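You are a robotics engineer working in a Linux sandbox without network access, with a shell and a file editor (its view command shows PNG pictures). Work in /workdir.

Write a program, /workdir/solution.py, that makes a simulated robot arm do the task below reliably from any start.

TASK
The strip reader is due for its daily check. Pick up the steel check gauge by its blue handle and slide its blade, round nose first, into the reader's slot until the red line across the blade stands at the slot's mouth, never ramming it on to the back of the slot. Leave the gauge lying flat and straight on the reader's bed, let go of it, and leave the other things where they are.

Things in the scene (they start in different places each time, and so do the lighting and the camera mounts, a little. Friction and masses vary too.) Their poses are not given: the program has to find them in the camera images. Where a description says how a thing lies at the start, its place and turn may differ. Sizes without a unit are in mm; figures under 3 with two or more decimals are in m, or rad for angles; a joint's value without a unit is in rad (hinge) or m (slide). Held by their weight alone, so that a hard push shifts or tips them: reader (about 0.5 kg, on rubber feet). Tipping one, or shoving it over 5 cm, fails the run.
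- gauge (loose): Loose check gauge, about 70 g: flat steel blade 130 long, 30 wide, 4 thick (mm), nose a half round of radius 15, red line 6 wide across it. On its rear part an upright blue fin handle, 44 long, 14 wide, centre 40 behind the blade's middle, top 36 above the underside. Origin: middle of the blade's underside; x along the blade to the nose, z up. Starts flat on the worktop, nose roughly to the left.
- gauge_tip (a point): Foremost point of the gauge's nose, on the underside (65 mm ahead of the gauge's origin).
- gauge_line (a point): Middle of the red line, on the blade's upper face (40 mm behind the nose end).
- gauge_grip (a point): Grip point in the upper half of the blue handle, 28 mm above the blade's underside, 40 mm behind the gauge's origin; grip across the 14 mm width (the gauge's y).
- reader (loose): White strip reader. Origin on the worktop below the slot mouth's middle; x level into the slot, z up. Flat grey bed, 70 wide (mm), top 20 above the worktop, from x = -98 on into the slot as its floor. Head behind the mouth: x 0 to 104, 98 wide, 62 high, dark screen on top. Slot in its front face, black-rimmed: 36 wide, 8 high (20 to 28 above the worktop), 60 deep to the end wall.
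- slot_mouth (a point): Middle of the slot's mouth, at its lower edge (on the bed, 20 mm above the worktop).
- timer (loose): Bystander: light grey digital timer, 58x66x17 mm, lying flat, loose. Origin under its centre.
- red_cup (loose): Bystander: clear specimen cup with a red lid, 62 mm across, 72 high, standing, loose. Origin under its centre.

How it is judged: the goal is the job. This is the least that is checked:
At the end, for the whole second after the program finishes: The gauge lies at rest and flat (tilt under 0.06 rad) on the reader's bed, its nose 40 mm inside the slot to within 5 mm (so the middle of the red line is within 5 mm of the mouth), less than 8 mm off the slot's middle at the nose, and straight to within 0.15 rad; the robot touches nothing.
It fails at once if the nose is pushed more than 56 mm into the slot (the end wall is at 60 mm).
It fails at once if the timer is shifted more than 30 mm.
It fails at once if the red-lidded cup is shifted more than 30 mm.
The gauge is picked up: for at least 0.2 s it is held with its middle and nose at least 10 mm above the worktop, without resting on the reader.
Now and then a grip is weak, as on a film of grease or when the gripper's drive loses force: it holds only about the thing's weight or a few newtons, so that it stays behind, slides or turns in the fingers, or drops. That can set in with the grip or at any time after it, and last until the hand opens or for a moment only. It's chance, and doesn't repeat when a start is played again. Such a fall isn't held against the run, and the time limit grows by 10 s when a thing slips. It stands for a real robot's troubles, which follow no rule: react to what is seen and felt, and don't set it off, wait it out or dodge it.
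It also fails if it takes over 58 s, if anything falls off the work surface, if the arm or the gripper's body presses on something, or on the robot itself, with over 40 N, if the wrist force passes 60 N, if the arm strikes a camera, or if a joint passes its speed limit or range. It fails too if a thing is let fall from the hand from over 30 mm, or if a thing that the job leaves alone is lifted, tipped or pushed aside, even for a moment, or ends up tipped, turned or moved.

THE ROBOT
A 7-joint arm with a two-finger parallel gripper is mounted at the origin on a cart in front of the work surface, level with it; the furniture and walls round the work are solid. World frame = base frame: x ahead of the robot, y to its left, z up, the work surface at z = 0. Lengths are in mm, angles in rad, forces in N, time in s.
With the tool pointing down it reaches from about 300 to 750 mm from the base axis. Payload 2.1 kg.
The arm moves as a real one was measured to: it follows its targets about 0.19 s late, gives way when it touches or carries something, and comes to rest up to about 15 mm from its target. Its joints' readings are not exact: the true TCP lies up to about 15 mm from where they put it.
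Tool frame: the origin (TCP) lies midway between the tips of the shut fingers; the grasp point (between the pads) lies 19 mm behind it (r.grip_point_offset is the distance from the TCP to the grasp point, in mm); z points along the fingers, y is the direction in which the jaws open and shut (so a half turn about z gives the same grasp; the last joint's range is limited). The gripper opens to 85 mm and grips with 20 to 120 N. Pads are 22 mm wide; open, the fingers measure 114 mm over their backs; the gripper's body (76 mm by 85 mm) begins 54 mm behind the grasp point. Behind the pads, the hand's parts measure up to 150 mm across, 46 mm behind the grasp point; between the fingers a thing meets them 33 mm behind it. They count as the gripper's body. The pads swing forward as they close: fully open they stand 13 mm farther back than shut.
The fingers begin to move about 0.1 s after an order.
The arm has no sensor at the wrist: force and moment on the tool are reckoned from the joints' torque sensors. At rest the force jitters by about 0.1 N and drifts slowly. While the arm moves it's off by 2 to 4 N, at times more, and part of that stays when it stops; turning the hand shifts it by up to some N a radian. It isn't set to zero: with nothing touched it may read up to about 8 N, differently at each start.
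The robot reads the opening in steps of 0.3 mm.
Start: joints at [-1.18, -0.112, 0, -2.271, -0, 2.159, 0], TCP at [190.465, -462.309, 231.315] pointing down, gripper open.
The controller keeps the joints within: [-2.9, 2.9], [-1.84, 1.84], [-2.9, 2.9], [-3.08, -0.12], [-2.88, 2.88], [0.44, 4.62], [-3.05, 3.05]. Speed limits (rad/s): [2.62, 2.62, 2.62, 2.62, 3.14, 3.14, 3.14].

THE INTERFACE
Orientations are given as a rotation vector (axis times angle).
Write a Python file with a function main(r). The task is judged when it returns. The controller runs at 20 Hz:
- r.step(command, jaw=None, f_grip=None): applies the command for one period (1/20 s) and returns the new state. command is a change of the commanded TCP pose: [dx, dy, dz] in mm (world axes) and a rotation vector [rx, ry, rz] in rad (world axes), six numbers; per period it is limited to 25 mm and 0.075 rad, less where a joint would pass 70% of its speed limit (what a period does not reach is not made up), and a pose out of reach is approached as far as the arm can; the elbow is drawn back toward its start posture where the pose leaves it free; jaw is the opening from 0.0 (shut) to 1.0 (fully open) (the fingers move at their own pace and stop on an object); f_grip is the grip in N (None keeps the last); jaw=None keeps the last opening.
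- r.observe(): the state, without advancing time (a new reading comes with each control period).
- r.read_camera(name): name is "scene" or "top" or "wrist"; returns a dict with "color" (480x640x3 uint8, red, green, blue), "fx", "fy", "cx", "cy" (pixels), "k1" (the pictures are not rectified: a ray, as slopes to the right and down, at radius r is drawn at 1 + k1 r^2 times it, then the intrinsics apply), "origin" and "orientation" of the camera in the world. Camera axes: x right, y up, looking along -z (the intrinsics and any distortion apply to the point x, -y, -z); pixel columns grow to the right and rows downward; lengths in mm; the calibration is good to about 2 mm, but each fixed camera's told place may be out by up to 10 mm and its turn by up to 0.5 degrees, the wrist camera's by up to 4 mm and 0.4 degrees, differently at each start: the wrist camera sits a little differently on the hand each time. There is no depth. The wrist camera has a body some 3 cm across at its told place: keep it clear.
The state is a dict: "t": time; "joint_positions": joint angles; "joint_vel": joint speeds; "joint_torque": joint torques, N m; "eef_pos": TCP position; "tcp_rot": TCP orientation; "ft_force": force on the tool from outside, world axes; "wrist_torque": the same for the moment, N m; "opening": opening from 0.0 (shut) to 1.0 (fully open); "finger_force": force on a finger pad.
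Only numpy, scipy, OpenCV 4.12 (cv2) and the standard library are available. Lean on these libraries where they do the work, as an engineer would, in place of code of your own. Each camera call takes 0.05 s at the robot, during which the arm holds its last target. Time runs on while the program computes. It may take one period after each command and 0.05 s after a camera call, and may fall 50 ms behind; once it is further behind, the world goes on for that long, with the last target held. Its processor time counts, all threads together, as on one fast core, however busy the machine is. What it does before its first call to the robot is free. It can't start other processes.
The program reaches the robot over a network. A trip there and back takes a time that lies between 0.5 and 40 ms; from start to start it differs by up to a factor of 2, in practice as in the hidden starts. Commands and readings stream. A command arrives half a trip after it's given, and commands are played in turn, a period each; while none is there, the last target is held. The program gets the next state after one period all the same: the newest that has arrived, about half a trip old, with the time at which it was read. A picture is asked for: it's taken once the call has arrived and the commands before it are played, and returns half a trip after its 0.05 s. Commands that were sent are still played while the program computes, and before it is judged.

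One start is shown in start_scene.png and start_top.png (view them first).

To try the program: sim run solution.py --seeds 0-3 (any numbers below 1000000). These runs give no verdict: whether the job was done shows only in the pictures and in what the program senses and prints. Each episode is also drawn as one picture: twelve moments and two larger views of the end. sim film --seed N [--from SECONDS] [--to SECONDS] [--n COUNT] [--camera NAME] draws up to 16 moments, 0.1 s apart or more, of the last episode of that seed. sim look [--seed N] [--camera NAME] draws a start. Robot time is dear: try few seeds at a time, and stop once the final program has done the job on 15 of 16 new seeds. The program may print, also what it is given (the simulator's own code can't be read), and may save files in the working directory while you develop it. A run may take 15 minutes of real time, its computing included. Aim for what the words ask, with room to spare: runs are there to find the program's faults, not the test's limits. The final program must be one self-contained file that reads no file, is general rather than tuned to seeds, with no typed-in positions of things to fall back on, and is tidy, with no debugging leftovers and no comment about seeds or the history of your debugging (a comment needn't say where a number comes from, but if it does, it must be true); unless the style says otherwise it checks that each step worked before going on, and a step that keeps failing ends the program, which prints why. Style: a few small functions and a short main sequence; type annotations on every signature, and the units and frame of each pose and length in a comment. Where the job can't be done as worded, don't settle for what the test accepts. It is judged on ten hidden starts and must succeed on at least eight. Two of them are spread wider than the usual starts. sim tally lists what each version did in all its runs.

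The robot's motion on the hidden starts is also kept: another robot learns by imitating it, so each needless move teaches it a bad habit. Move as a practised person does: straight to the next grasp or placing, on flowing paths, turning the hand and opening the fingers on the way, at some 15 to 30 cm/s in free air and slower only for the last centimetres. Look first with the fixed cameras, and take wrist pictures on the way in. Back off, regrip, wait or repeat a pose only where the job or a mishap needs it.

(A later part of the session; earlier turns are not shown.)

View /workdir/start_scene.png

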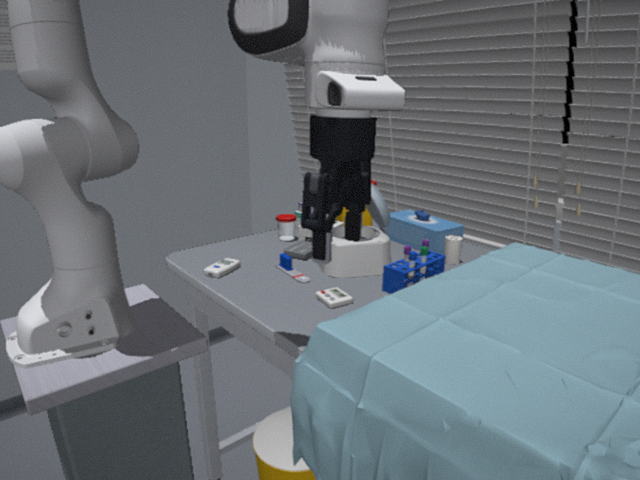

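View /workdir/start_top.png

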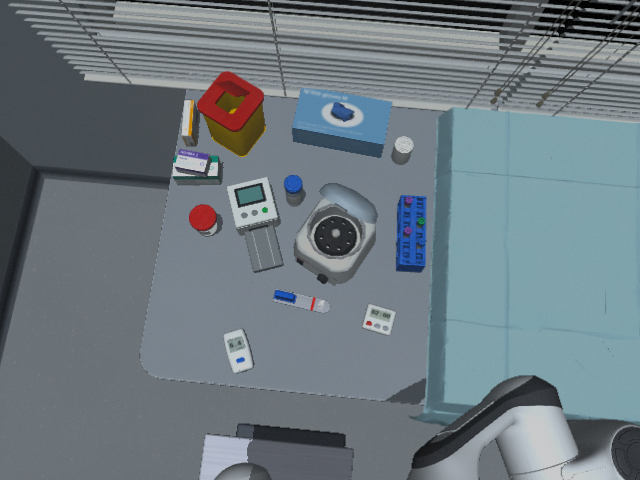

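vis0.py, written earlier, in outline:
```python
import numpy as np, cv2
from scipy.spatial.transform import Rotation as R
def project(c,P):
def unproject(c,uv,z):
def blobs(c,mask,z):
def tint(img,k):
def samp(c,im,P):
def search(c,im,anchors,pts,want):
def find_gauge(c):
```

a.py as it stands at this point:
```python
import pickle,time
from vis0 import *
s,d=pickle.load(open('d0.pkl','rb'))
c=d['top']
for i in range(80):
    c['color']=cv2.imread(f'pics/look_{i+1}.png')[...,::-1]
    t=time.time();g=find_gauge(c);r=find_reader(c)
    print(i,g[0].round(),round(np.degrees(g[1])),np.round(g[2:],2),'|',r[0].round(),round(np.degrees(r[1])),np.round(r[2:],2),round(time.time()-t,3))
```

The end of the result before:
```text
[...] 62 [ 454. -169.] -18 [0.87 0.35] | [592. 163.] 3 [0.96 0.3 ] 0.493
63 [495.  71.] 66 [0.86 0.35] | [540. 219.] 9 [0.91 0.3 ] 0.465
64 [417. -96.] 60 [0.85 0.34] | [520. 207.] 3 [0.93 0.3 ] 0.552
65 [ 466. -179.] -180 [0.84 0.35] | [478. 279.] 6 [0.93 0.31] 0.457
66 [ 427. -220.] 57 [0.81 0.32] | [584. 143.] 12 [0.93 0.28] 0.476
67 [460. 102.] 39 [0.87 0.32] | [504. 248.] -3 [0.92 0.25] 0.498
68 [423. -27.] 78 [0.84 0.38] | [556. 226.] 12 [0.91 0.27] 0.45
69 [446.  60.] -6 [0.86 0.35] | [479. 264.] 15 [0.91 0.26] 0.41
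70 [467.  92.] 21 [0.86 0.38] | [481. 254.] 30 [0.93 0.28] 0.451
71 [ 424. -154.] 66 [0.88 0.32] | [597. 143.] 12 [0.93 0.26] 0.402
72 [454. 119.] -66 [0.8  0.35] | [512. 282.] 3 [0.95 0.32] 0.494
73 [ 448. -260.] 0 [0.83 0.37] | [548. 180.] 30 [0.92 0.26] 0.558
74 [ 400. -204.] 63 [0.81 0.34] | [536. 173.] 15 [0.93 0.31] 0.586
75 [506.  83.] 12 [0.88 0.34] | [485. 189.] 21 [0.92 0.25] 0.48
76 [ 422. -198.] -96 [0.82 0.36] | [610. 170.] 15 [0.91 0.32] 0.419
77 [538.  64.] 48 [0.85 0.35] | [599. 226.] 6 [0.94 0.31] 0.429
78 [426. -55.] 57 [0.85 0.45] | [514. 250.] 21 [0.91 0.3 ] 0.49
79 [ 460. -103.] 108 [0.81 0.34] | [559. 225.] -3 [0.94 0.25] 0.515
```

```bash
cd /workdir; cat vis0.py > p1.py; cat >> p1.py <<'E'
import pickle
def rot(h): return R.from_euler('z',h+np.pi)*R.from_euler('x',np.pi)
def main(r):
    log=[];pics=[]
    s=r.observe();top=r.read_camera('top');pics.append(('top',s,top));pics.append(('scene',s,r.read_camera('scene')))
    g=find_gauge(top);rd=find_reader(top);print(g,rd)
    Rc=[R.from_rotvec(s['tcp_rot'])];m=Rc[0].as_matrix()
    cmd=np.r_[s['eef_pos'],np.arctan2(-m[1,0],-m[0,0])]
    def go(goal,T,hold=0,jaw=None,cam=0):
        nonlocal cmd,s
        a=cmd.copy();n=int(T*20)
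        for i in range(1,n+hold+1):
            u=min(i/n,1);new=a+(np.array(goal)-a)*(u*u*(3-2*u));Rn=rot(new[3])
            s=r.step(np.r_[new[:3]-cmd[:3],(Rn*Rc[0].inv()).as_rotvec()],jaw=jaw);cmd=new;Rc[0]=Rn;log.append((cmd,s))
            if cam and i%cam==0: pic('mov')
    def pic(n):
        s0=r.observe();c=r.read_camera('wrist');pics.append((n,s0,c,r.observe()))
    gp=g[0]-40*np.array([np.cos(g[1]),np.sin(g[1])])
    go([*gp,230,g[1]],2.5,10,jaw=.45);pic('g230')
    go([gp[0],gp[1]+70,130,g[1]],1.,10);pic('g130');pics.append(('scene',s,r.read_camera('scene')))
    go([gp[0],gp[1]+70,70,g[1]],.6,10);pic('g70')
    h=rd[1];e=np.array([np.cos(h),np.sin(h)]);p=rd[0]-115*e;q1=np.arctan2(p[1],p[0])
    go([*p,130,q1+.25],2.5,10,cam=10);pic('r130')
    go([*p,130,q1-.2],2,20);pic('lim')
    go([*p,130,q1+.25],1,10)
    go([*p,60,q1+.25],1,10,jaw=.16);pic('r60')
    go([*(p+50*e),60,q1+.25],2,20);pic('r60b')
    go([*(p+50*e),50,q1+.25],2,10,jaw=0);pic('r50')
    pickle.dump((log,pics),open('e1.pkl','wb'))
E
sim run p1.py --seeds 53
cat > a.py <<'E'
import pickle
from vis0 import *
np.set_printoptions(precision=2,suppress=True,linewidth=200)
log,pics=pickle.load(open('e1.pkl','rb'))
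for cmd,s in log[::4]:
    m=R.from_rotvec(s['tcp_rot']).as_matrix()
    print('%.2f'%s['t'],cmd,s['eef_pos']-cmd[:3],'%.3f'%(np.arctan2(-m[1,0],-m[0,0])-cmd[3]),(m[:2,2]*1000).round(),s['joint_positions'][[0,2,4,6]],s['ft_force'].round(1))
I=[p[2]['color'][...,::-1] for p in pics if p[0] not in('mov','top')][1:]
I+=[0*I[0]]*(9-len(I))
cv2.imwrite('m.png',np.vstack([np.hstack(I[k:k+3]) for k in range(0,9,3)]))
for p in pics[2:]:
    if len(p)==4:
        for s in (p[1],p[3]):
            Rt=R.from_rotvec(s['tcp_rot']);print(p[0],round(s['t'],3),Rt.inv().apply(p[2]['origin']-s['eef_pos']),(Rt.inv()*R.from_rotvec(p[2]['orientation'])).as_rotvec()*100)
E
python3 a.py
```

View /workdir/m.png

```text
seed 53: ran (22.61 s, 0.12 s of it while the program computed)
  peaks (forces smoothed over 0.04 s; joint_speed as a share of its limit): {'wrist_N': 0.97, 'joint_speed': 0.47}
  printed:
    (array([ 427.5062553 , -297.06464893]), np.float64(-0.05235987755982989), np.float64(0.8231840791587425), np.float64(0.3436378223055693)) (array([517.24768346, 118.631487  ]), np.float64(0.4188790204786391), np.float64(0.9398932557835574), np.float64(0.28568117601860843))
seed 53 drawn, picture: /workdir/pics/film_2_53.png
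1 run
0.30 [ 191.06 -462.51  232.19    1.96] [-0.24 -0.21  0.01] 0.002 [ 1. -2.] [-1.18  0.    0.    0.  ] [ 2.5  2.3 -2.2]
0.50 [ 196.34 -458.02  232.13    1.91] [-5.23 -4.59  0.07] 0.054 [ 1. -2.] [-1.18  0.    0.    0.  ] [ 2.3  2.  -1.9]
0.70 [ 207.66 -448.36  232.01    1.79] [-11.65 -12.18   0.19] 0.119 [-0. -2.] [-1.18  0.01  0.    0.06] [ 1.3  1.  -2.6]
0.90 [ 223.81 -434.59  231.83    1.62] [-14.74 -19.78   0.  ] 0.173 [-3. -3.] [-1.17  0.03  0.    0.21] [ 0.9  1.4 -1.3]
1.10 [ 243.59 -417.73  231.61    1.42] [-16.89 -24.33  -1.22] 0.216 [-8. -1.] [-1.16  0.06 -0.    0.41] [ 3.   1.1 -0.2]
1.30 [ 265.79 -398.8   231.36    1.19] [-18.72 -26.19  -1.29] 0.245 [-11.  -1.] [-1.14  0.1   0.    0.66] [ 4.6  3.1 -1.8]
1.50 [ 289.2  -378.84  231.1     0.95] [-19.44 -26.29  -0.83] 0.261 [-11.  -1.] [-1.13  0.14  0.01  0.93] [ 4.4  1.6 -1.6]
1.70 [ 312.6  -358.88  230.84    0.72] [-19.29 -25.29  -0.59] 0.264 [-11.  -1.] [-1.11  0.19  0.02  1.23] [ 4.6  2.7 -0.6]
1.90 [ 334.8  -339.96  230.59    0.49] [-18.21 -23.42  -0.54] 0.254 [-11.  -1.] [-1.08  0.23  0.03  1.52] [ 6.  2. -2.]
2.10 [ 354.58 -323.09  230.37    0.29] [-16.63 -20.35  -0.85] 0.231 [-12.  -1.] [-1.06  0.26  0.04  1.8 ] [ 6.7  0.4 -0.1]
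2.30 [ 370.73 -309.32  230.19    0.12] [-15.22 -15.77  -1.25] 0.195 [-13.  -2.] [-1.03  0.29  0.04  2.06] [ 5.9  1.5 -2.4]
2.50 [ 382.05 -299.67  230.06    0.  ] [-13.34 -10.24  -1.51] 0.146 [-15.  -4.] [-1.01  0.31  0.04  2.26] [ 5.1 -0.8 -0.5]
2.70 [ 387.33 -295.17  230.     -0.05] [-9.72 -4.19 -1.3 ] 0.084 [-15.  -5.] [-0.98  0.31  0.04  2.41] [ 6.2 -0.5 -0.5]
2.90 [ 387.56 -294.97  230.     -0.05] [-4.95  1.04 -0.64] 0.032 [-14.  -6.] [-0.97  0.31  0.04  2.48] [ 7.3 -0.  -0. ]
3.10 [ 387.56 -294.97  230.     -0.05] [-4.27  1.73 -0.24] 0.019 [-12.  -4.] [-0.95  0.29  0.04  2.49] [6.7 0.  0.3]
3.36 [ 387.56 -294.46  229.28   -0.05] [-4.41  0.86  1.04] 0.014 [-8. -2.] [-0.93  0.27  0.04  2.49] [ 6.6 -0.1  0. ]
3.56 [ 387.56 -284.03  214.38   -0.05] [-3.52 -8.3  15.7 ] 0.014 [-7.  0.] [-0.91  0.26  0.04  2.5 ] [ 6.1 -1.1  0.5]
3.76 [ 387.56 -265.2   187.47   -0.05] [ -0.44 -18.78  31.31] 0.013 [-7.  2.] [-0.89  0.25  0.04  2.51] [ 6.9 -0.8  0.6]
3.96 [ 387.56 -244.69  158.18   -0.05] [  1.23 -20.76  32.32] 0.014 [-7.  4.] [-0.85  0.25  0.04  2.55] [ 7.7 -0.4 -0.2]
4.16 [ 387.56 -229.22  136.07   -0.05] [  0.73 -15.17  23.66] 0.014 [-8.  7.] [-0.81  0.25  0.04  2.58] [ 8.5  0.1 -1.5]
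4.36 [ 387.56 -224.97  130.     -0.05] [-0.21 -3.12  7.71] 0.013 [-9. 10.] [-0.78  0.25  0.04  2.61] [ 7.3 -0.2 -1.5]
4.56 [ 387.56 -224.97  130.     -0.05] [-0.35  2.8   1.15] 0.012 [-10.  13.] [-0.77  0.25  0.04  2.63] [ 7.  -0.7 -1.4]
4.76 [ 387.56 -224.97  130.     -0.05] [-0.5   1.92  1.38] 0.009 [-8. 14.] [-0.75  0.23  0.04  2.63] [ 7.9 -0.4 -1.3]
5.08 [ 387.56 -224.97  120.62   -0.05] [-0.34  1.89 10.94] 0.009 [-7. 15.] [-0.74  0.21  0.04  2.63] [ 7.7 -0.3 -1.2]
5.28 [ 387.56 -224.97   92.57   -0.05] [ 1.04  1.43 32.8 ] 0.007 [ 1. 11.] [-0.73  0.2   0.04  2.63] [ 6.9 -0.8  0.1]
5.48 [ 387.56 -224.97   71.18   -0.05] [-0.01  1.65 28.95] 0.006 [4. 8.] [-0.71  0.19  0.02  2.64] [ 5.7 -0.2 -0.3]
5.68 [ 387.56 -224.97   70.     -0.05] [-1.66  2.87  5.22] 0.006 [-3. 15.] [-0.7   0.18  0.01  2.65] [7.7 1.1 0.5]
5.88 [ 387.56 -224.97   70.     -0.05] [-2.6   3.57 -1.03] 0.006 [-6. 19.] [-0.69  0.16  0.01  2.65] [8.  1.8 0.9]
6.15 [ 387.59 -224.62   70.07   -0.05] [-2.26  3.38 -1.05] 0.006 [-6. 18.] [-0.68  0.15  0.01  2.65] [8.1 1.8 0.2]
6.35 [ 388.25 -216.66   71.68   -0.04] [-2.59 -4.   -2.67] -0.005 [-6. 17.] [-0.67  0.14  0.01  2.65] [ 8.   1.3 -0.2]
6.55 [ 389.67 -199.58   75.13   -0.01] [ -0.65 -15.1   -6.11] -0.018 [-7. 17.] [-0.65  0.14  0.01  2.65] [ 7.2  0.1 -1. ]
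6.82 [ 391.69 -175.21   80.06    0.03] [  3.75 -21.6   -9.05] -0.023 [-6. 14.] [-0.61  0.14  0.01  2.66] [ 6.5 -1.8 -1. ]
7.02 [ 394.17 -145.36   86.09    0.08] [  4.09 -32.51 -11.73] -0.034 [-5. 10.] [-0.58  0.16  0.01  2.67] [ 8.2 -2.  -1.6]
7.28 [ 396.95 -111.87   92.86    0.13] [  7.53 -27.05 -11.22] -0.021 [ 2. -0.] [-0.52  0.19  0.01  2.69] [ 7.  -0.7 -2.2]
7.47 [399.88 -76.56 100.     0.19] [  6.82 -35.83 -12.62] -0.035 [ 6. -3.] [-0.47  0.21  0.02  2.71] [ 7.4 -0.2 -1.4]
7.67 [402.81 -41.24 107.14   0.24] [  6.88 -38.14 -13.07] -0.039 [ 5. -2.] [-0.42  0.23  0.04  2.72] [ 7.5 -0.   0.3]
7.94 [405.58  -7.75 113.91   0.3 ] [  7.79 -27.1   -9.97] -0.026 [ 7. -3.] [-0.34  0.26  0.06  2.75] [ 6.8  0.2 -1.1]
8.14 [408.06  22.09 119.94   0.34] [  5.84 -31.82 -11.03] -0.030 [ 8. -3.] [-0.29  0.28  0.06  2.76] [ 7.   0.7 -1.5]
8.40 [410.08  46.47 124.87   0.38] [  3.45 -18.59  -9.77] -0.011 [10. -5.] [-0.22  0.3   0.07  2.79] [ 7.3  0.6 -0.7]
8.60 [411.5   63.55 128.32   0.41] [  2.94 -18.26  -8.93] -0.009 [12. -6.] [-0.19  0.31  0.07  2.8 ] [ 6.3  1.  -0.4]
8.80 [412.16  71.51 129.93   0.42] [  3.73 -11.93  -7.07] 0.002 [13. -5.] [-0.16  0.31  0.07  2.81] [ 6.7  0.8 -0.6]
9.07 [412.19  71.86 130.     0.42] [ 4.37 -2.93 -4.98] 0.015 [14. -4.] [-0.14  0.31  0.07  2.82] [ 7.4  0.3 -0.8]
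9.27 [412.19  71.86 130.     0.42] [ 4.27 -2.45 -4.96] 0.015 [14. -4.] [-0.13  0.31  0.07  2.82] [ 7.3  0.1 -0.7]
9.60 [412.19  71.86 130.     0.42] [ 4.26 -2.03 -4.72] 0.015 [14. -2.] [-0.12  0.3   0.07  2.82] [ 7.2 -0.1 -0.6]
9.80 [412.19  71.86 130.     0.4 ] [ 4.24 -1.85 -4.64] 0.030 [14. -1.] [-0.12  0.29  0.07  2.82] [ 7.1  0.1 -0.5]
10.00 [412.19  71.86 130.     0.36] [ 4.25 -1.69 -4.54] 0.049 [14. -1.] [-0.11  0.29  0.07  2.84] [ 7.6  0.2 -0. ]
10.20 [412.19  71.86 130.     0.31] [ 4.24 -1.6  -4.53] 0.065 [14. -0.] [-0.11  0.29  0.07  2.88] [ 7.4  0.5 -0.6]
10.40 [412.19  71.86 130.     0.25] [ 4.23 -1.6  -4.53] 0.076 [14. -0.] [-0.11  0.29  0.07  2.93] [ 7.8  0.6 -0.6]
10.60 [412.19  71.86 130.     0.18] [ 4.04 -0.99 -4.76] 0.084 [13. -1.] [-0.12  0.3   0.08  2.99] [ 7.5  1.1 -0.3]
10.80 [412.19  71.86 130.     0.11] [ 4.02  2.06 -5.86] 0.085 [12.  3.] [-0.24  0.43  0.12  3.03] [7.1 0.8 0.1]
11.00 [412.19  71.86 130.     0.06] [ 4.65  3.57 -5.5 ] 0.080 [12.  9.] [-0.44  0.64  0.2   3.04] [7.1 0.5 0.4]
11.20 [412.19  71.86 130.     0.01] [ 4.68  3.1  -4.84] 0.068 [11. 12.] [-0.6   0.8   0.27  3.04] [ 6.7 -0.5  0.3]
11.40 [412.19  71.86 130.    -0.02] [ 4.08  2.37 -4.71] 0.051 [10. 12.] [-0.71  0.91  0.33  3.04] [ 6.4 -0.3 -0.4]
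11.60 [412.19  71.86 130.    -0.03] [ 3.46  1.34 -4.56] 0.030 [10. 10.] [-0.77  0.97  0.37  3.04] [ 6.9 -0.4 -0.5]
11.80 [412.19  71.86 130.    -0.03] [ 3.31  0.37 -4.1 ] 0.021 [10.  7.] [-0.78  0.99  0.38  3.04] [ 7.2 -0.7 -0.2]
12.00 [412.19  71.86 130.    -0.03] [ 3.35  0.1  -4.03] 0.019 [11.  6.] [-0.79  0.99  0.38  3.04] [ 7.4 -0.4 -0.3]
12.20 [412.19  71.86 130.    -0.03] [ 3.36 -0.02 -4.04] 0.018 [11.  6.] [-0.79  0.99  0.38  3.04] [ 7.4 -0.6 -0.2]
12.40 [412.19  71.86 130.    -0.03] [ 3.36 -0.   -4.04] 0.018 [11.  6.] [-0.79  0.99  0.38  3.04] [ 7.3 -0.7  0. ]
12.67 [412.19  71.86 130.    -0.02] [ 3.36  0.   -4.05] 0.015 [11.  6.] [-0.79  0.99  0.38  3.04] [ 7.3 -0.3 -0.1]
12.87 [412.19  71.86 130.     0.04] [ 3.33  0.12 -4.07] -0.052 [10.  6.] [-0.79  0.99  0.38  3.04] [ 7.4 -0.6 -0.2]
13.07 [412.19  71.86 130.     0.16] [ 3.29  0.22 -4.1 ] -0.122 [10.  6.] [-0.79  1.    0.38  2.99] [ 7.5 -0.  -0.4]
13.27 [412.19  71.86 130.     0.3 ] [ 3.46  1.15 -3.4 ] -0.146 [12.  7.] [-0.78  0.99  0.38  2.88] [ 7.4  0.2 -0.7]
13.47 [412.19  71.86 130.     0.4 ] [4.72 0.66 0.43] -0.122 [18.  3.] [-0.74  0.94  0.36  2.78] [ 6.   0.5 -1.7]
13.67 [412.19  71.86 130.     0.42] [4.89 0.55 2.85] -0.058 [18.  1.] [-0.67  0.88  0.32  2.71] [ 6.2  1.8 -2.7]
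13.87 [412.19  71.86 130.     0.42] [4.05 0.84 2.81] -0.025 [13.  3.] [-0.62  0.82  0.29  2.7 ] [ 6.7  2.1 -2.4]
14.07 [412.19  71.86 130.     0.42] [3.41 0.89 2.59] -0.010 [9. 7.] [-0.57  0.77  0.27  2.7 ] [ 6.2  1.9 -2.2]
14.27 [412.19  71.86 125.75   0.42] [3.05 0.59 6.85] 0.001 [6. 9.] [-0.52  0.72  0.25  2.7 ] [ 6.8  1.9 -2.6]
14.47 [412.19  71.86 110.28   0.42] [ 1.14  0.1  19.18] 0.004 [-2.  7.] [-0.48  0.67  0.22  2.72] [ 6.3  1.6 -1.8]
14.67 [412.19  71.86  89.77   0.42] [ 0.65 -0.89 26.74] 0.005 [-1.  1.] [-0.45  0.64  0.18  2.75] [ 6.2  2.4 -0.8]
14.87 [412.19  71.86  70.94   0.42] [-0.18 -1.87 24.92] 0.005 [-1. -1.] [-0.44  0.62  0.12  2.8 ] [7.  1.2 0.1]
15.07 [412.19  71.86  60.51   0.42] [-0.75 -2.03 15.51] 0.005 [-5. -0.] [-0.43  0.61  0.05  2.85] [ 6.   1.1 -0.4]
15.27 [412.19  71.86  60.     0.42] [-1.68 -1.61  3.37] 0.004 [-12.   5.] [-0.41  0.58  0.01  2.87] [ 6.4  0.7 -0.3]
15.47 [412.19  71.86  60.     0.42] [-2.47 -1.17  0.46] 0.004 [-15.   7.] [-0.37  0.54  0.01  2.87] [ 6.6  0.9 -0. ]
15.73 [412.27  71.89  60.     0.42] [-2.62 -0.46  0.39] 0.005 [-15.   7.] [-0.33  0.49  0.01  2.88] [ 6.6  1.3 -0.3]
15.93 [414.15  72.73  60.     0.42] [-4.46 -1.26  0.36] 0.005 [-14.   6.] [-0.3   0.47  0.01  2.88] [ 6.6  1.4 -0.6]
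16.13 [418.09  74.48  60.     0.42] [-7.58 -2.8   0.76] 0.004 [-13.   5.] [-0.27  0.44  0.01  2.88] [ 6.1  1.4 -0.9]
16.33 [423.53  76.9   60.     0.42] [-9.27 -3.76  2.28] 0.005 [-7.  4.] [-0.24  0.41 -0.    2.89] [ 6.4  0.8 -1.5]
16.53 [429.93  79.75  60.     0.42] [-9.94 -4.01  2.96] 0.005 [-2.  4.] [-0.21  0.38 -0.01  2.9 ] [ 6.1  0.8 -1.7]
16.73 [436.74  82.79  60.     0.42] [-9.87 -3.94  2.91] 0.005 [2. 6.] [-0.18  0.35 -0.02  2.91] [ 6.4  0.5 -1.8]
16.93 [443.41  85.76  60.     0.42] [-9.09 -3.5   2.67] 0.005 [6. 8.] [-0.15  0.33 -0.03  2.92] [ 6.9  0.8 -1.3]
17.13 [449.4   88.43  60.     0.42] [-7.7  -2.77  2.37] 0.005 [10. 10.] [-0.12  0.31 -0.03  2.92] [ 5.8  0.2 -0.5]
17.33 [454.16  90.54  60.     0.42] [-5.77 -1.83  2.01] 0.005 [13. 12.] [-0.1   0.28 -0.04  2.93] [ 6.2  0.1 -0.6]
17.53 [457.13  91.87  60.     0.42] [-3.36 -0.7   1.58] 0.005 [16. 14.] [-0.08  0.26 -0.04  2.93] [ 6.1  0.8 -0.3]
17.73 [457.87  92.19  60.     0.42] [-0.62  0.4   1.09] 0.005 [17. 15.] [-0.06  0.24 -0.04  2.93] [ 5.7  0.3 -0.1]
17.93 [457.87  92.19  60.     0.42] [0.56 0.57 0.64] 0.006 [18. 13.] [-0.04  0.23 -0.04  2.93] [ 6.   0.6 -0.2]
18.13 [457.87  92.19  60.     0.42] [0.67 0.27 0.47] 0.006 [18. 12.] [-0.02  0.21 -0.04  2.93] [ 6.1  0.3 -0.2]
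18.33 [457.87  92.19  60.     0.42] [0.73 0.   0.36] 0.006 [18. 10.] [-0.01  0.2  -0.04  2.93] [5.8 0.3 0.2]
18.53 [457.87  92.19  60.     0.42] [ 0.81 -0.25  0.29] 0.007 [18.  9.] [ 0.01  0.18 -0.04  2.93] [5.8 0.6 0.1]
18.80 [457.87  92.19  59.98   0.42] [ 0.91 -0.56  0.22] 0.007 [18.  7.] [ 0.02  0.17 -0.04  2.93] [ 5.9  0.9 -0. ]
19.00 [457.87  92.19  59.57   0.42] [ 0.92 -0.7   0.57] 0.007 [18.  6.] [ 0.03  0.16 -0.04  2.93] [ 5.7  1.  -0.1]
19.20 [457.87  92.19  58.71   0.42] [ 0.92 -0.97  1.34] 0.008 [18.  5.] [ 0.04  0.15 -0.04  2.93] [ 5.6  1.1 -0.1]
19.40 [457.87  92.19  57.52   0.42] [ 0.66 -1.19  2.03] 0.008 [17.  3.] [ 0.05  0.14 -0.04  2.93] [ 6.3  1.8 -0.3]
19.60 [457.87  92.19  56.12   0.42] [ 0.07 -1.44  2.34] 0.008 [15.  2.] [ 0.06  0.13 -0.04  2.93] [6.6 1.7 0.1]
19.80 [457.87  92.19  54.63   0.42] [-0.46 -1.66  2.58] 0.008 [13.  1.] [ 0.07  0.12 -0.04  2.93] [ 6.5  2.  -0.6]
20.00 [457.87  92.19  53.16   0.42] [-0.9  -1.87  2.73] 0.008 [11. -0.] [ 0.08  0.11 -0.04  2.93] [ 6.3  2.1 -0.5]
20.20 [457.87  92.19  51.85   0.42] [-1.33 -2.05  2.72] 0.008 [ 8. -1.] [ 0.08  0.11 -0.04  2.93] [ 6.3  2.6 -0.5]
20.40 [457.87  92.19  50.81   0.42] [-1.7  -2.21  2.57] 0.009 [ 6. -2.] [ 0.09  0.1  -0.04  2.93] [6.6 2.5 0.4]
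20.60 [457.87  92.19  50.16   0.42] [-1.96 -2.37  2.27] 0.009 [ 4. -3.] [ 0.1   0.09 -0.04  2.93] [6.5 2.4 0.1]
20.80 [457.87  92.19  50.     0.42] [-2.09 -2.51  1.81] 0.009 [ 3. -4.] [ 0.1   0.09 -0.04  2.93] [6.3 2.3 0.3]
21.00 [457.87  92.19  50.     0.42] [-2.05 -2.61  1.63] 0.009 [ 3. -5.] [ 0.11  0.08 -0.04  2.93] [6.3 2.5 0.2]
21.20 [457.87  92.19  50.     0.42] [-1.99 -2.72  1.63] 0.009 [ 3. -5.] [ 0.11  0.08 -0.04  2.93] [ 6.5  2.5 -0. ]
g230 3.25 [ -70.19   11.72 -142.82] [ 207.03 -207.22  -29.1 ]
g230 3.308 [ -70.26   11.86 -142.65] [ 206.96 -207.27  -29.24]
g130 4.808 [ -70.19   11.72 -142.81] [ 207.03 -207.23  -29.11]
g130 4.875 [ -70.26   11.89 -142.74] [ 206.99 -207.26  -29.19]
g70 6.033 [ -70.2    11.77 -142.79] [ 207.02 -207.24  -29.12]
g70 6.1 [ -70.17   11.68 -142.81] [ 207.03 -207.22  -29.09]
mov 6.6 [ -70.44   12.34 -142.84] [ 206.92 -207.36  -29.14]
mov 6.667 [ -68.64    7.19 -142.53] [ 207.77 -206.34  -28.95]
mov 7.167 [ -70.46   13.26 -143.05] [ 206.83 -207.51  -29.18]
mov 7.225 [ -68.53    2.61 -141.2 ] [ 208.14 -205.6   -28.81]
mov 7.725 [ -70.66   13.42 -143.13] [ 206.79 -207.5   -29.15]
mov 7.792 [ -66.88    0.16 -140.48] [ 208.63 -205.4   -28.87]
mov 8.292 [ -70.58   13.06 -143.01] [ 206.84 -207.45  -29.15]
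mov 8.35 [ -67.88    4.14 -141.5 ] [ 208.06 -205.98  -28.91]
mov 8.85 [ -70.41   12.19 -142.92] [ 206.96 -207.31  -29.12]
mov 8.917 [ -68.99    9.15 -142.12] [ 207.37 -206.8   -29.11]
mov 9.417 [ -70.21   11.75 -142.82] [ 207.02 -207.23  -29.11]
mov 9.483 [ -70.2    11.76 -142.74] [ 207.01 -207.26  -29.18]
r130 9.483 [ -70.21   11.76 -142.82] [ 207.02 -207.23  -29.11]
r130 9.55 [ -70.19   11.75 -142.74] [ 207.01 -207.26  -29.18]
lim 12.55 [ -70.21   11.76 -142.81] [ 207.02 -207.24  -29.12]
lim 12.617 [ -70.21   11.75 -142.81] [ 207.02 -207.23  -29.12]
r60 15.617 [ -70.21   11.77 -142.8 ] [ 207.02 -207.24  -29.12]
r60 15.683 [ -70.17   11.61 -142.83] [ 207.04 -207.21  -29.1 ]
r60b 18.683 [ -70.2    11.75 -142.8 ] [ 207.02 -207.24  -29.13]
r60b 18.75 [ -70.2    11.77 -142.83] [ 207.01 -207.22  -29.06]
r50 21.25 [ -70.2    11.75 -142.8 ] [ 207.02 -207.24  -29.12]
r50 21.308 [ -70.21   11.75 -142.81] [ 207.02 -207.23  -29.1 ]
```

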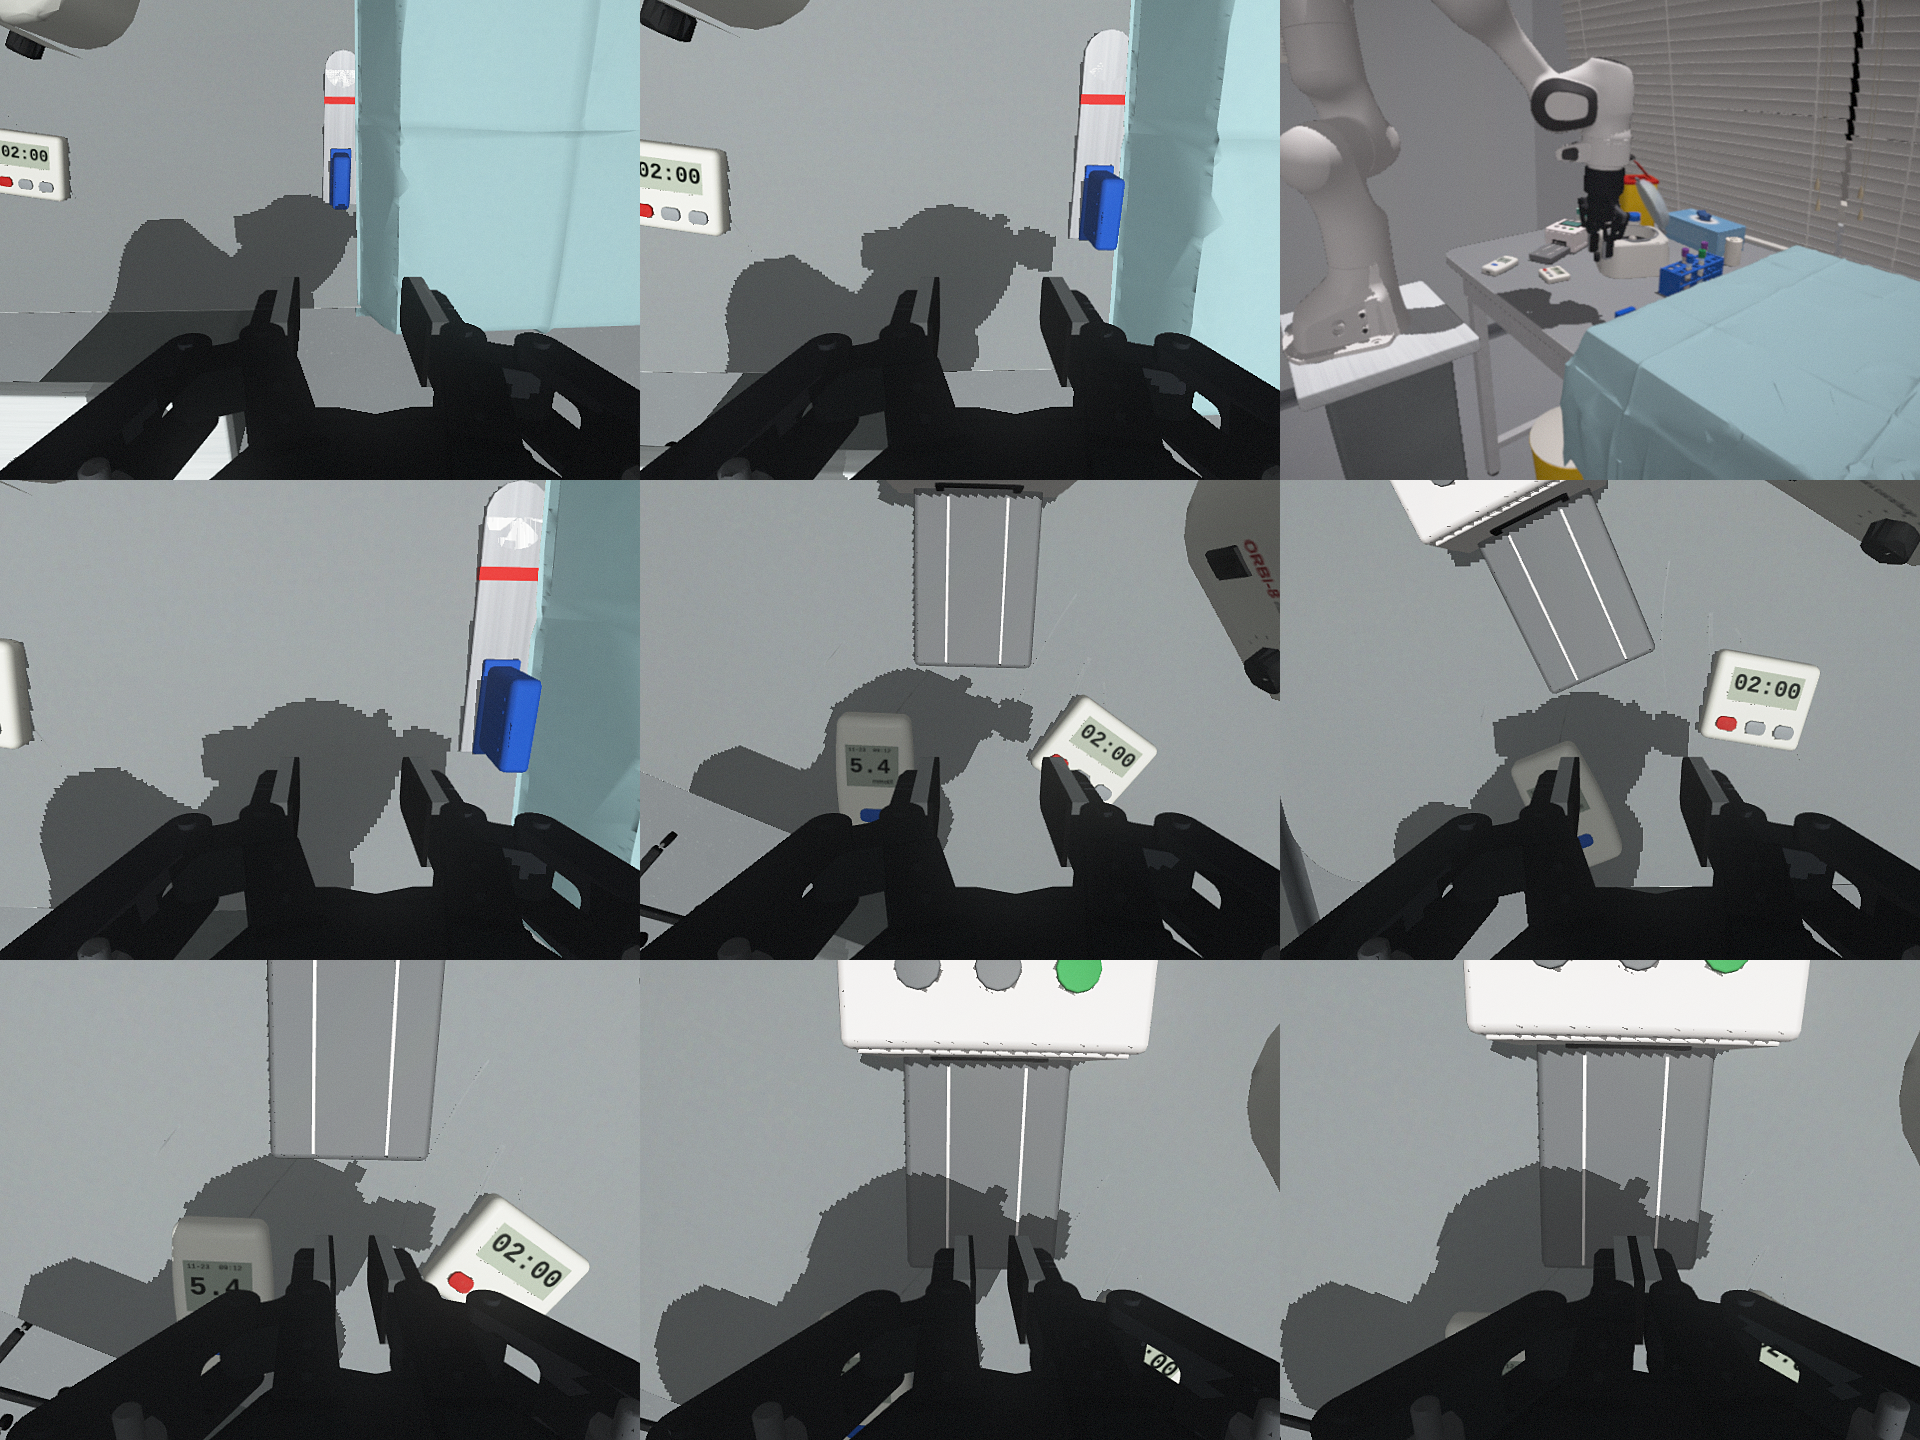

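```bash
cd /workdir; cat > a.py <<'E'
import pickle
from vis0 import *
np.set_printoptions(precision=1,suppress=True,linewidth=200)
log,pics=pickle.load(open('e1.pkl','rb'))
P={p[0]:p[2] for p in pics}
for n,pts in (('g230',[(358,130),(400,131),(340,100)]),('g130',[(485,130),(578,140),(463,99)]),('g70',[(545,130),(509,93)])):
    print(n,P[n]['origin'])
    for p in pts: print(p,[unproject(P[n],p,z)[:2] for z in (0,4,50,75,100,125,150)])
c=P['top'];X,Y=np.meshgrid(np.arange(600,200,-.5),np.arange(-150,-450,-.5),indexing='ij')
im=samp(c,c['color'][...,::-1].copy(),np.stack([X,Y,0*X],-1))
sc=[p[2] for p in pics if p[0]=='scene'][0]
for y in (-320,-340,-360):
  for z in (0,50,100,150):
    a=project(sc,np.array([[x,y,z] for x in (270,900)],float)).astype(int)
o=np.zeros((960,1880,3),'u1');o[:800,:600]=im;o[:,600:]=cv2.resize(sc['color'][...,::-1],None,fx=2,fy=2)
cv2.imwrite('m.png',o)
print(c['origin'])
E
python3 a.py
```

View /workdir/m.png

```text
g230 [ 455.  -284.1  372.2]
(358, 130) [array([ 433.6, -316.3]), array([ 433.8, -316. ]), array([ 436.5, -312. ]), array([ 437.9, -309.9]), array([ 439.3, -307.7]), array([ 440.8, -305.5]), array([ 442.2, -303.4])]
(400, 131) [array([ 431.5, -353.5]), array([ 431.8, -352.8]), array([ 434.7, -344.2]), array([ 436.2, -339.5]), array([ 437.8, -334.9]), array([ 439.4, -330.2]), array([ 441. , -325.6])]
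(340, 100) [array([ 459.6, -301.1]), array([ 459.6, -300.9]), array([ 459. , -298.8]), array([ 458.7, -297.7]), array([ 458.4, -296.5]), array([ 458.1, -295.4]), array([ 457.7, -294.3])]
g130 [ 458.8 -216.5  273.8]
(485, 130) [array([ 440.3, -318.1]), array([ 440.6, -316.6]), array([ 443.7, -299.6]), array([ 445.4, -290.3]), array([ 447., -281.]), array([ 448.7, -271.7]), array([ 450.4, -262.5])]
(578, 140) [array([ 432. , -380.6]), array([ 432.3, -378.2]), array([ 436.9, -350.7]), array([ 439.3, -335.7]), array([ 441.8, -320.7]), array([ 444.2, -305.7]), array([ 446.7, -290.7])]
(463, 99) [array([ 460.2, -302.8]), array([ 460.2, -301.6]), array([ 459.9, -287.1]), array([ 459.8, -279.2]), array([ 459.7, -271.3]), array([ 459.5, -263.4]), array([ 459.4, -255.6])]
g70 [ 456.8 -215.4  211.5]
(545, 130) [array([ 441.7, -323.3]), array([ 442. , -321.3]), array([ 445.3, -297.8]), array([ 447.1, -285.1]), array([ 448.9, -272.3]), array([ 450.7, -259.5]), array([ 452.4, -246.8])]
(509, 93) [array([ 460.2, -303.7]), array([ 460.2, -302.1]), array([ 459.4, -282.8]), array([ 459. , -272.4]), array([ 458.6, -262. ]), array([ 458.2, -251.5]), array([ 457.8, -241.1])]
[ 197.5 -104.2 1325.5]
```

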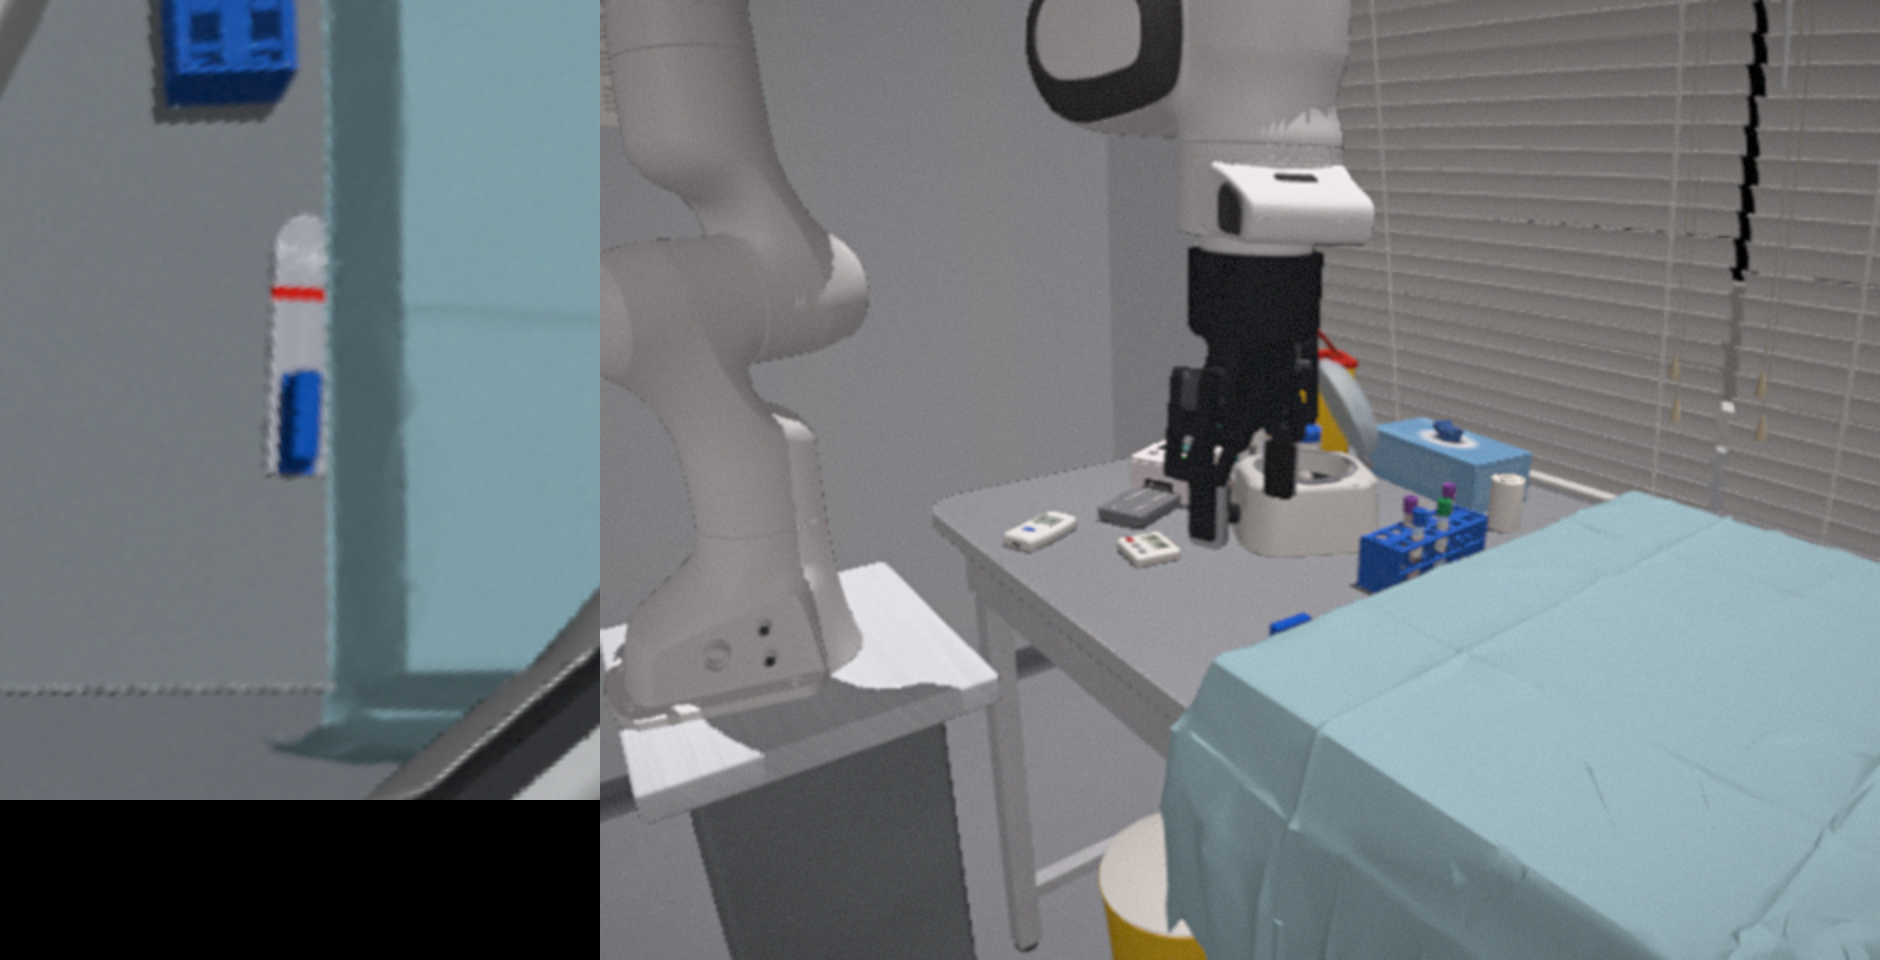

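```bash
cd /workdir; cat > a.py <<'E'
import pickle
from vis0 import *
np.set_printoptions(precision=1,suppress=True,linewidth=200)
log,pics=pickle.load(open('e1.pkl','rb'))
P={p[0]:p[2] for p in pics}
print({k:v for k,v in P['g70'].items() if k!='color'})
def crop(n,x0,y0,w,h,s): return cv2.resize(P[n]['color'][y0:y0+h,x0:x0+w,::-1],None,fx=s,fy=s,interpolation=cv2.INTER_NEAREST)
o=np.zeros((1300,1900,3),'u1')
o[:1200,:480]=crop('g70',440,0,120,300,4)
o[:900,480:780]=crop('g230',315,40,60,180,5)
o[:480,790:1870]=crop('r60b',180,0,360,160,3)
o[490:490+660,790:790+720]=crop('r130',230,0,240,220,3)
o[490:490+480,1520:1520+380]=crop('lim',110,0,190,240,2)
cv2.imwrite('m.png',o)
M=[p[2]['color'][...,::-1] for p in pics if p[0]=='mov']
cv2.imwrite('m2.png',np.vstack([np.hstack(M[:3]),np.hstack(M[3:6])]))
E
python3 a.py
```

View /workdir/m.png

View /workdir/m2.png

```text
{'fx': 412.2035473505298, 'fy': 412.2035473505298, 'cx': 321.6691576863143, 'cy': 228.34279156774127, 'k1': -0.0483528661848404, 'origin': array([ 456.8, -215.4,  211.5]), 'orientation': array([-0.2,  0.2, -1.6])}
```

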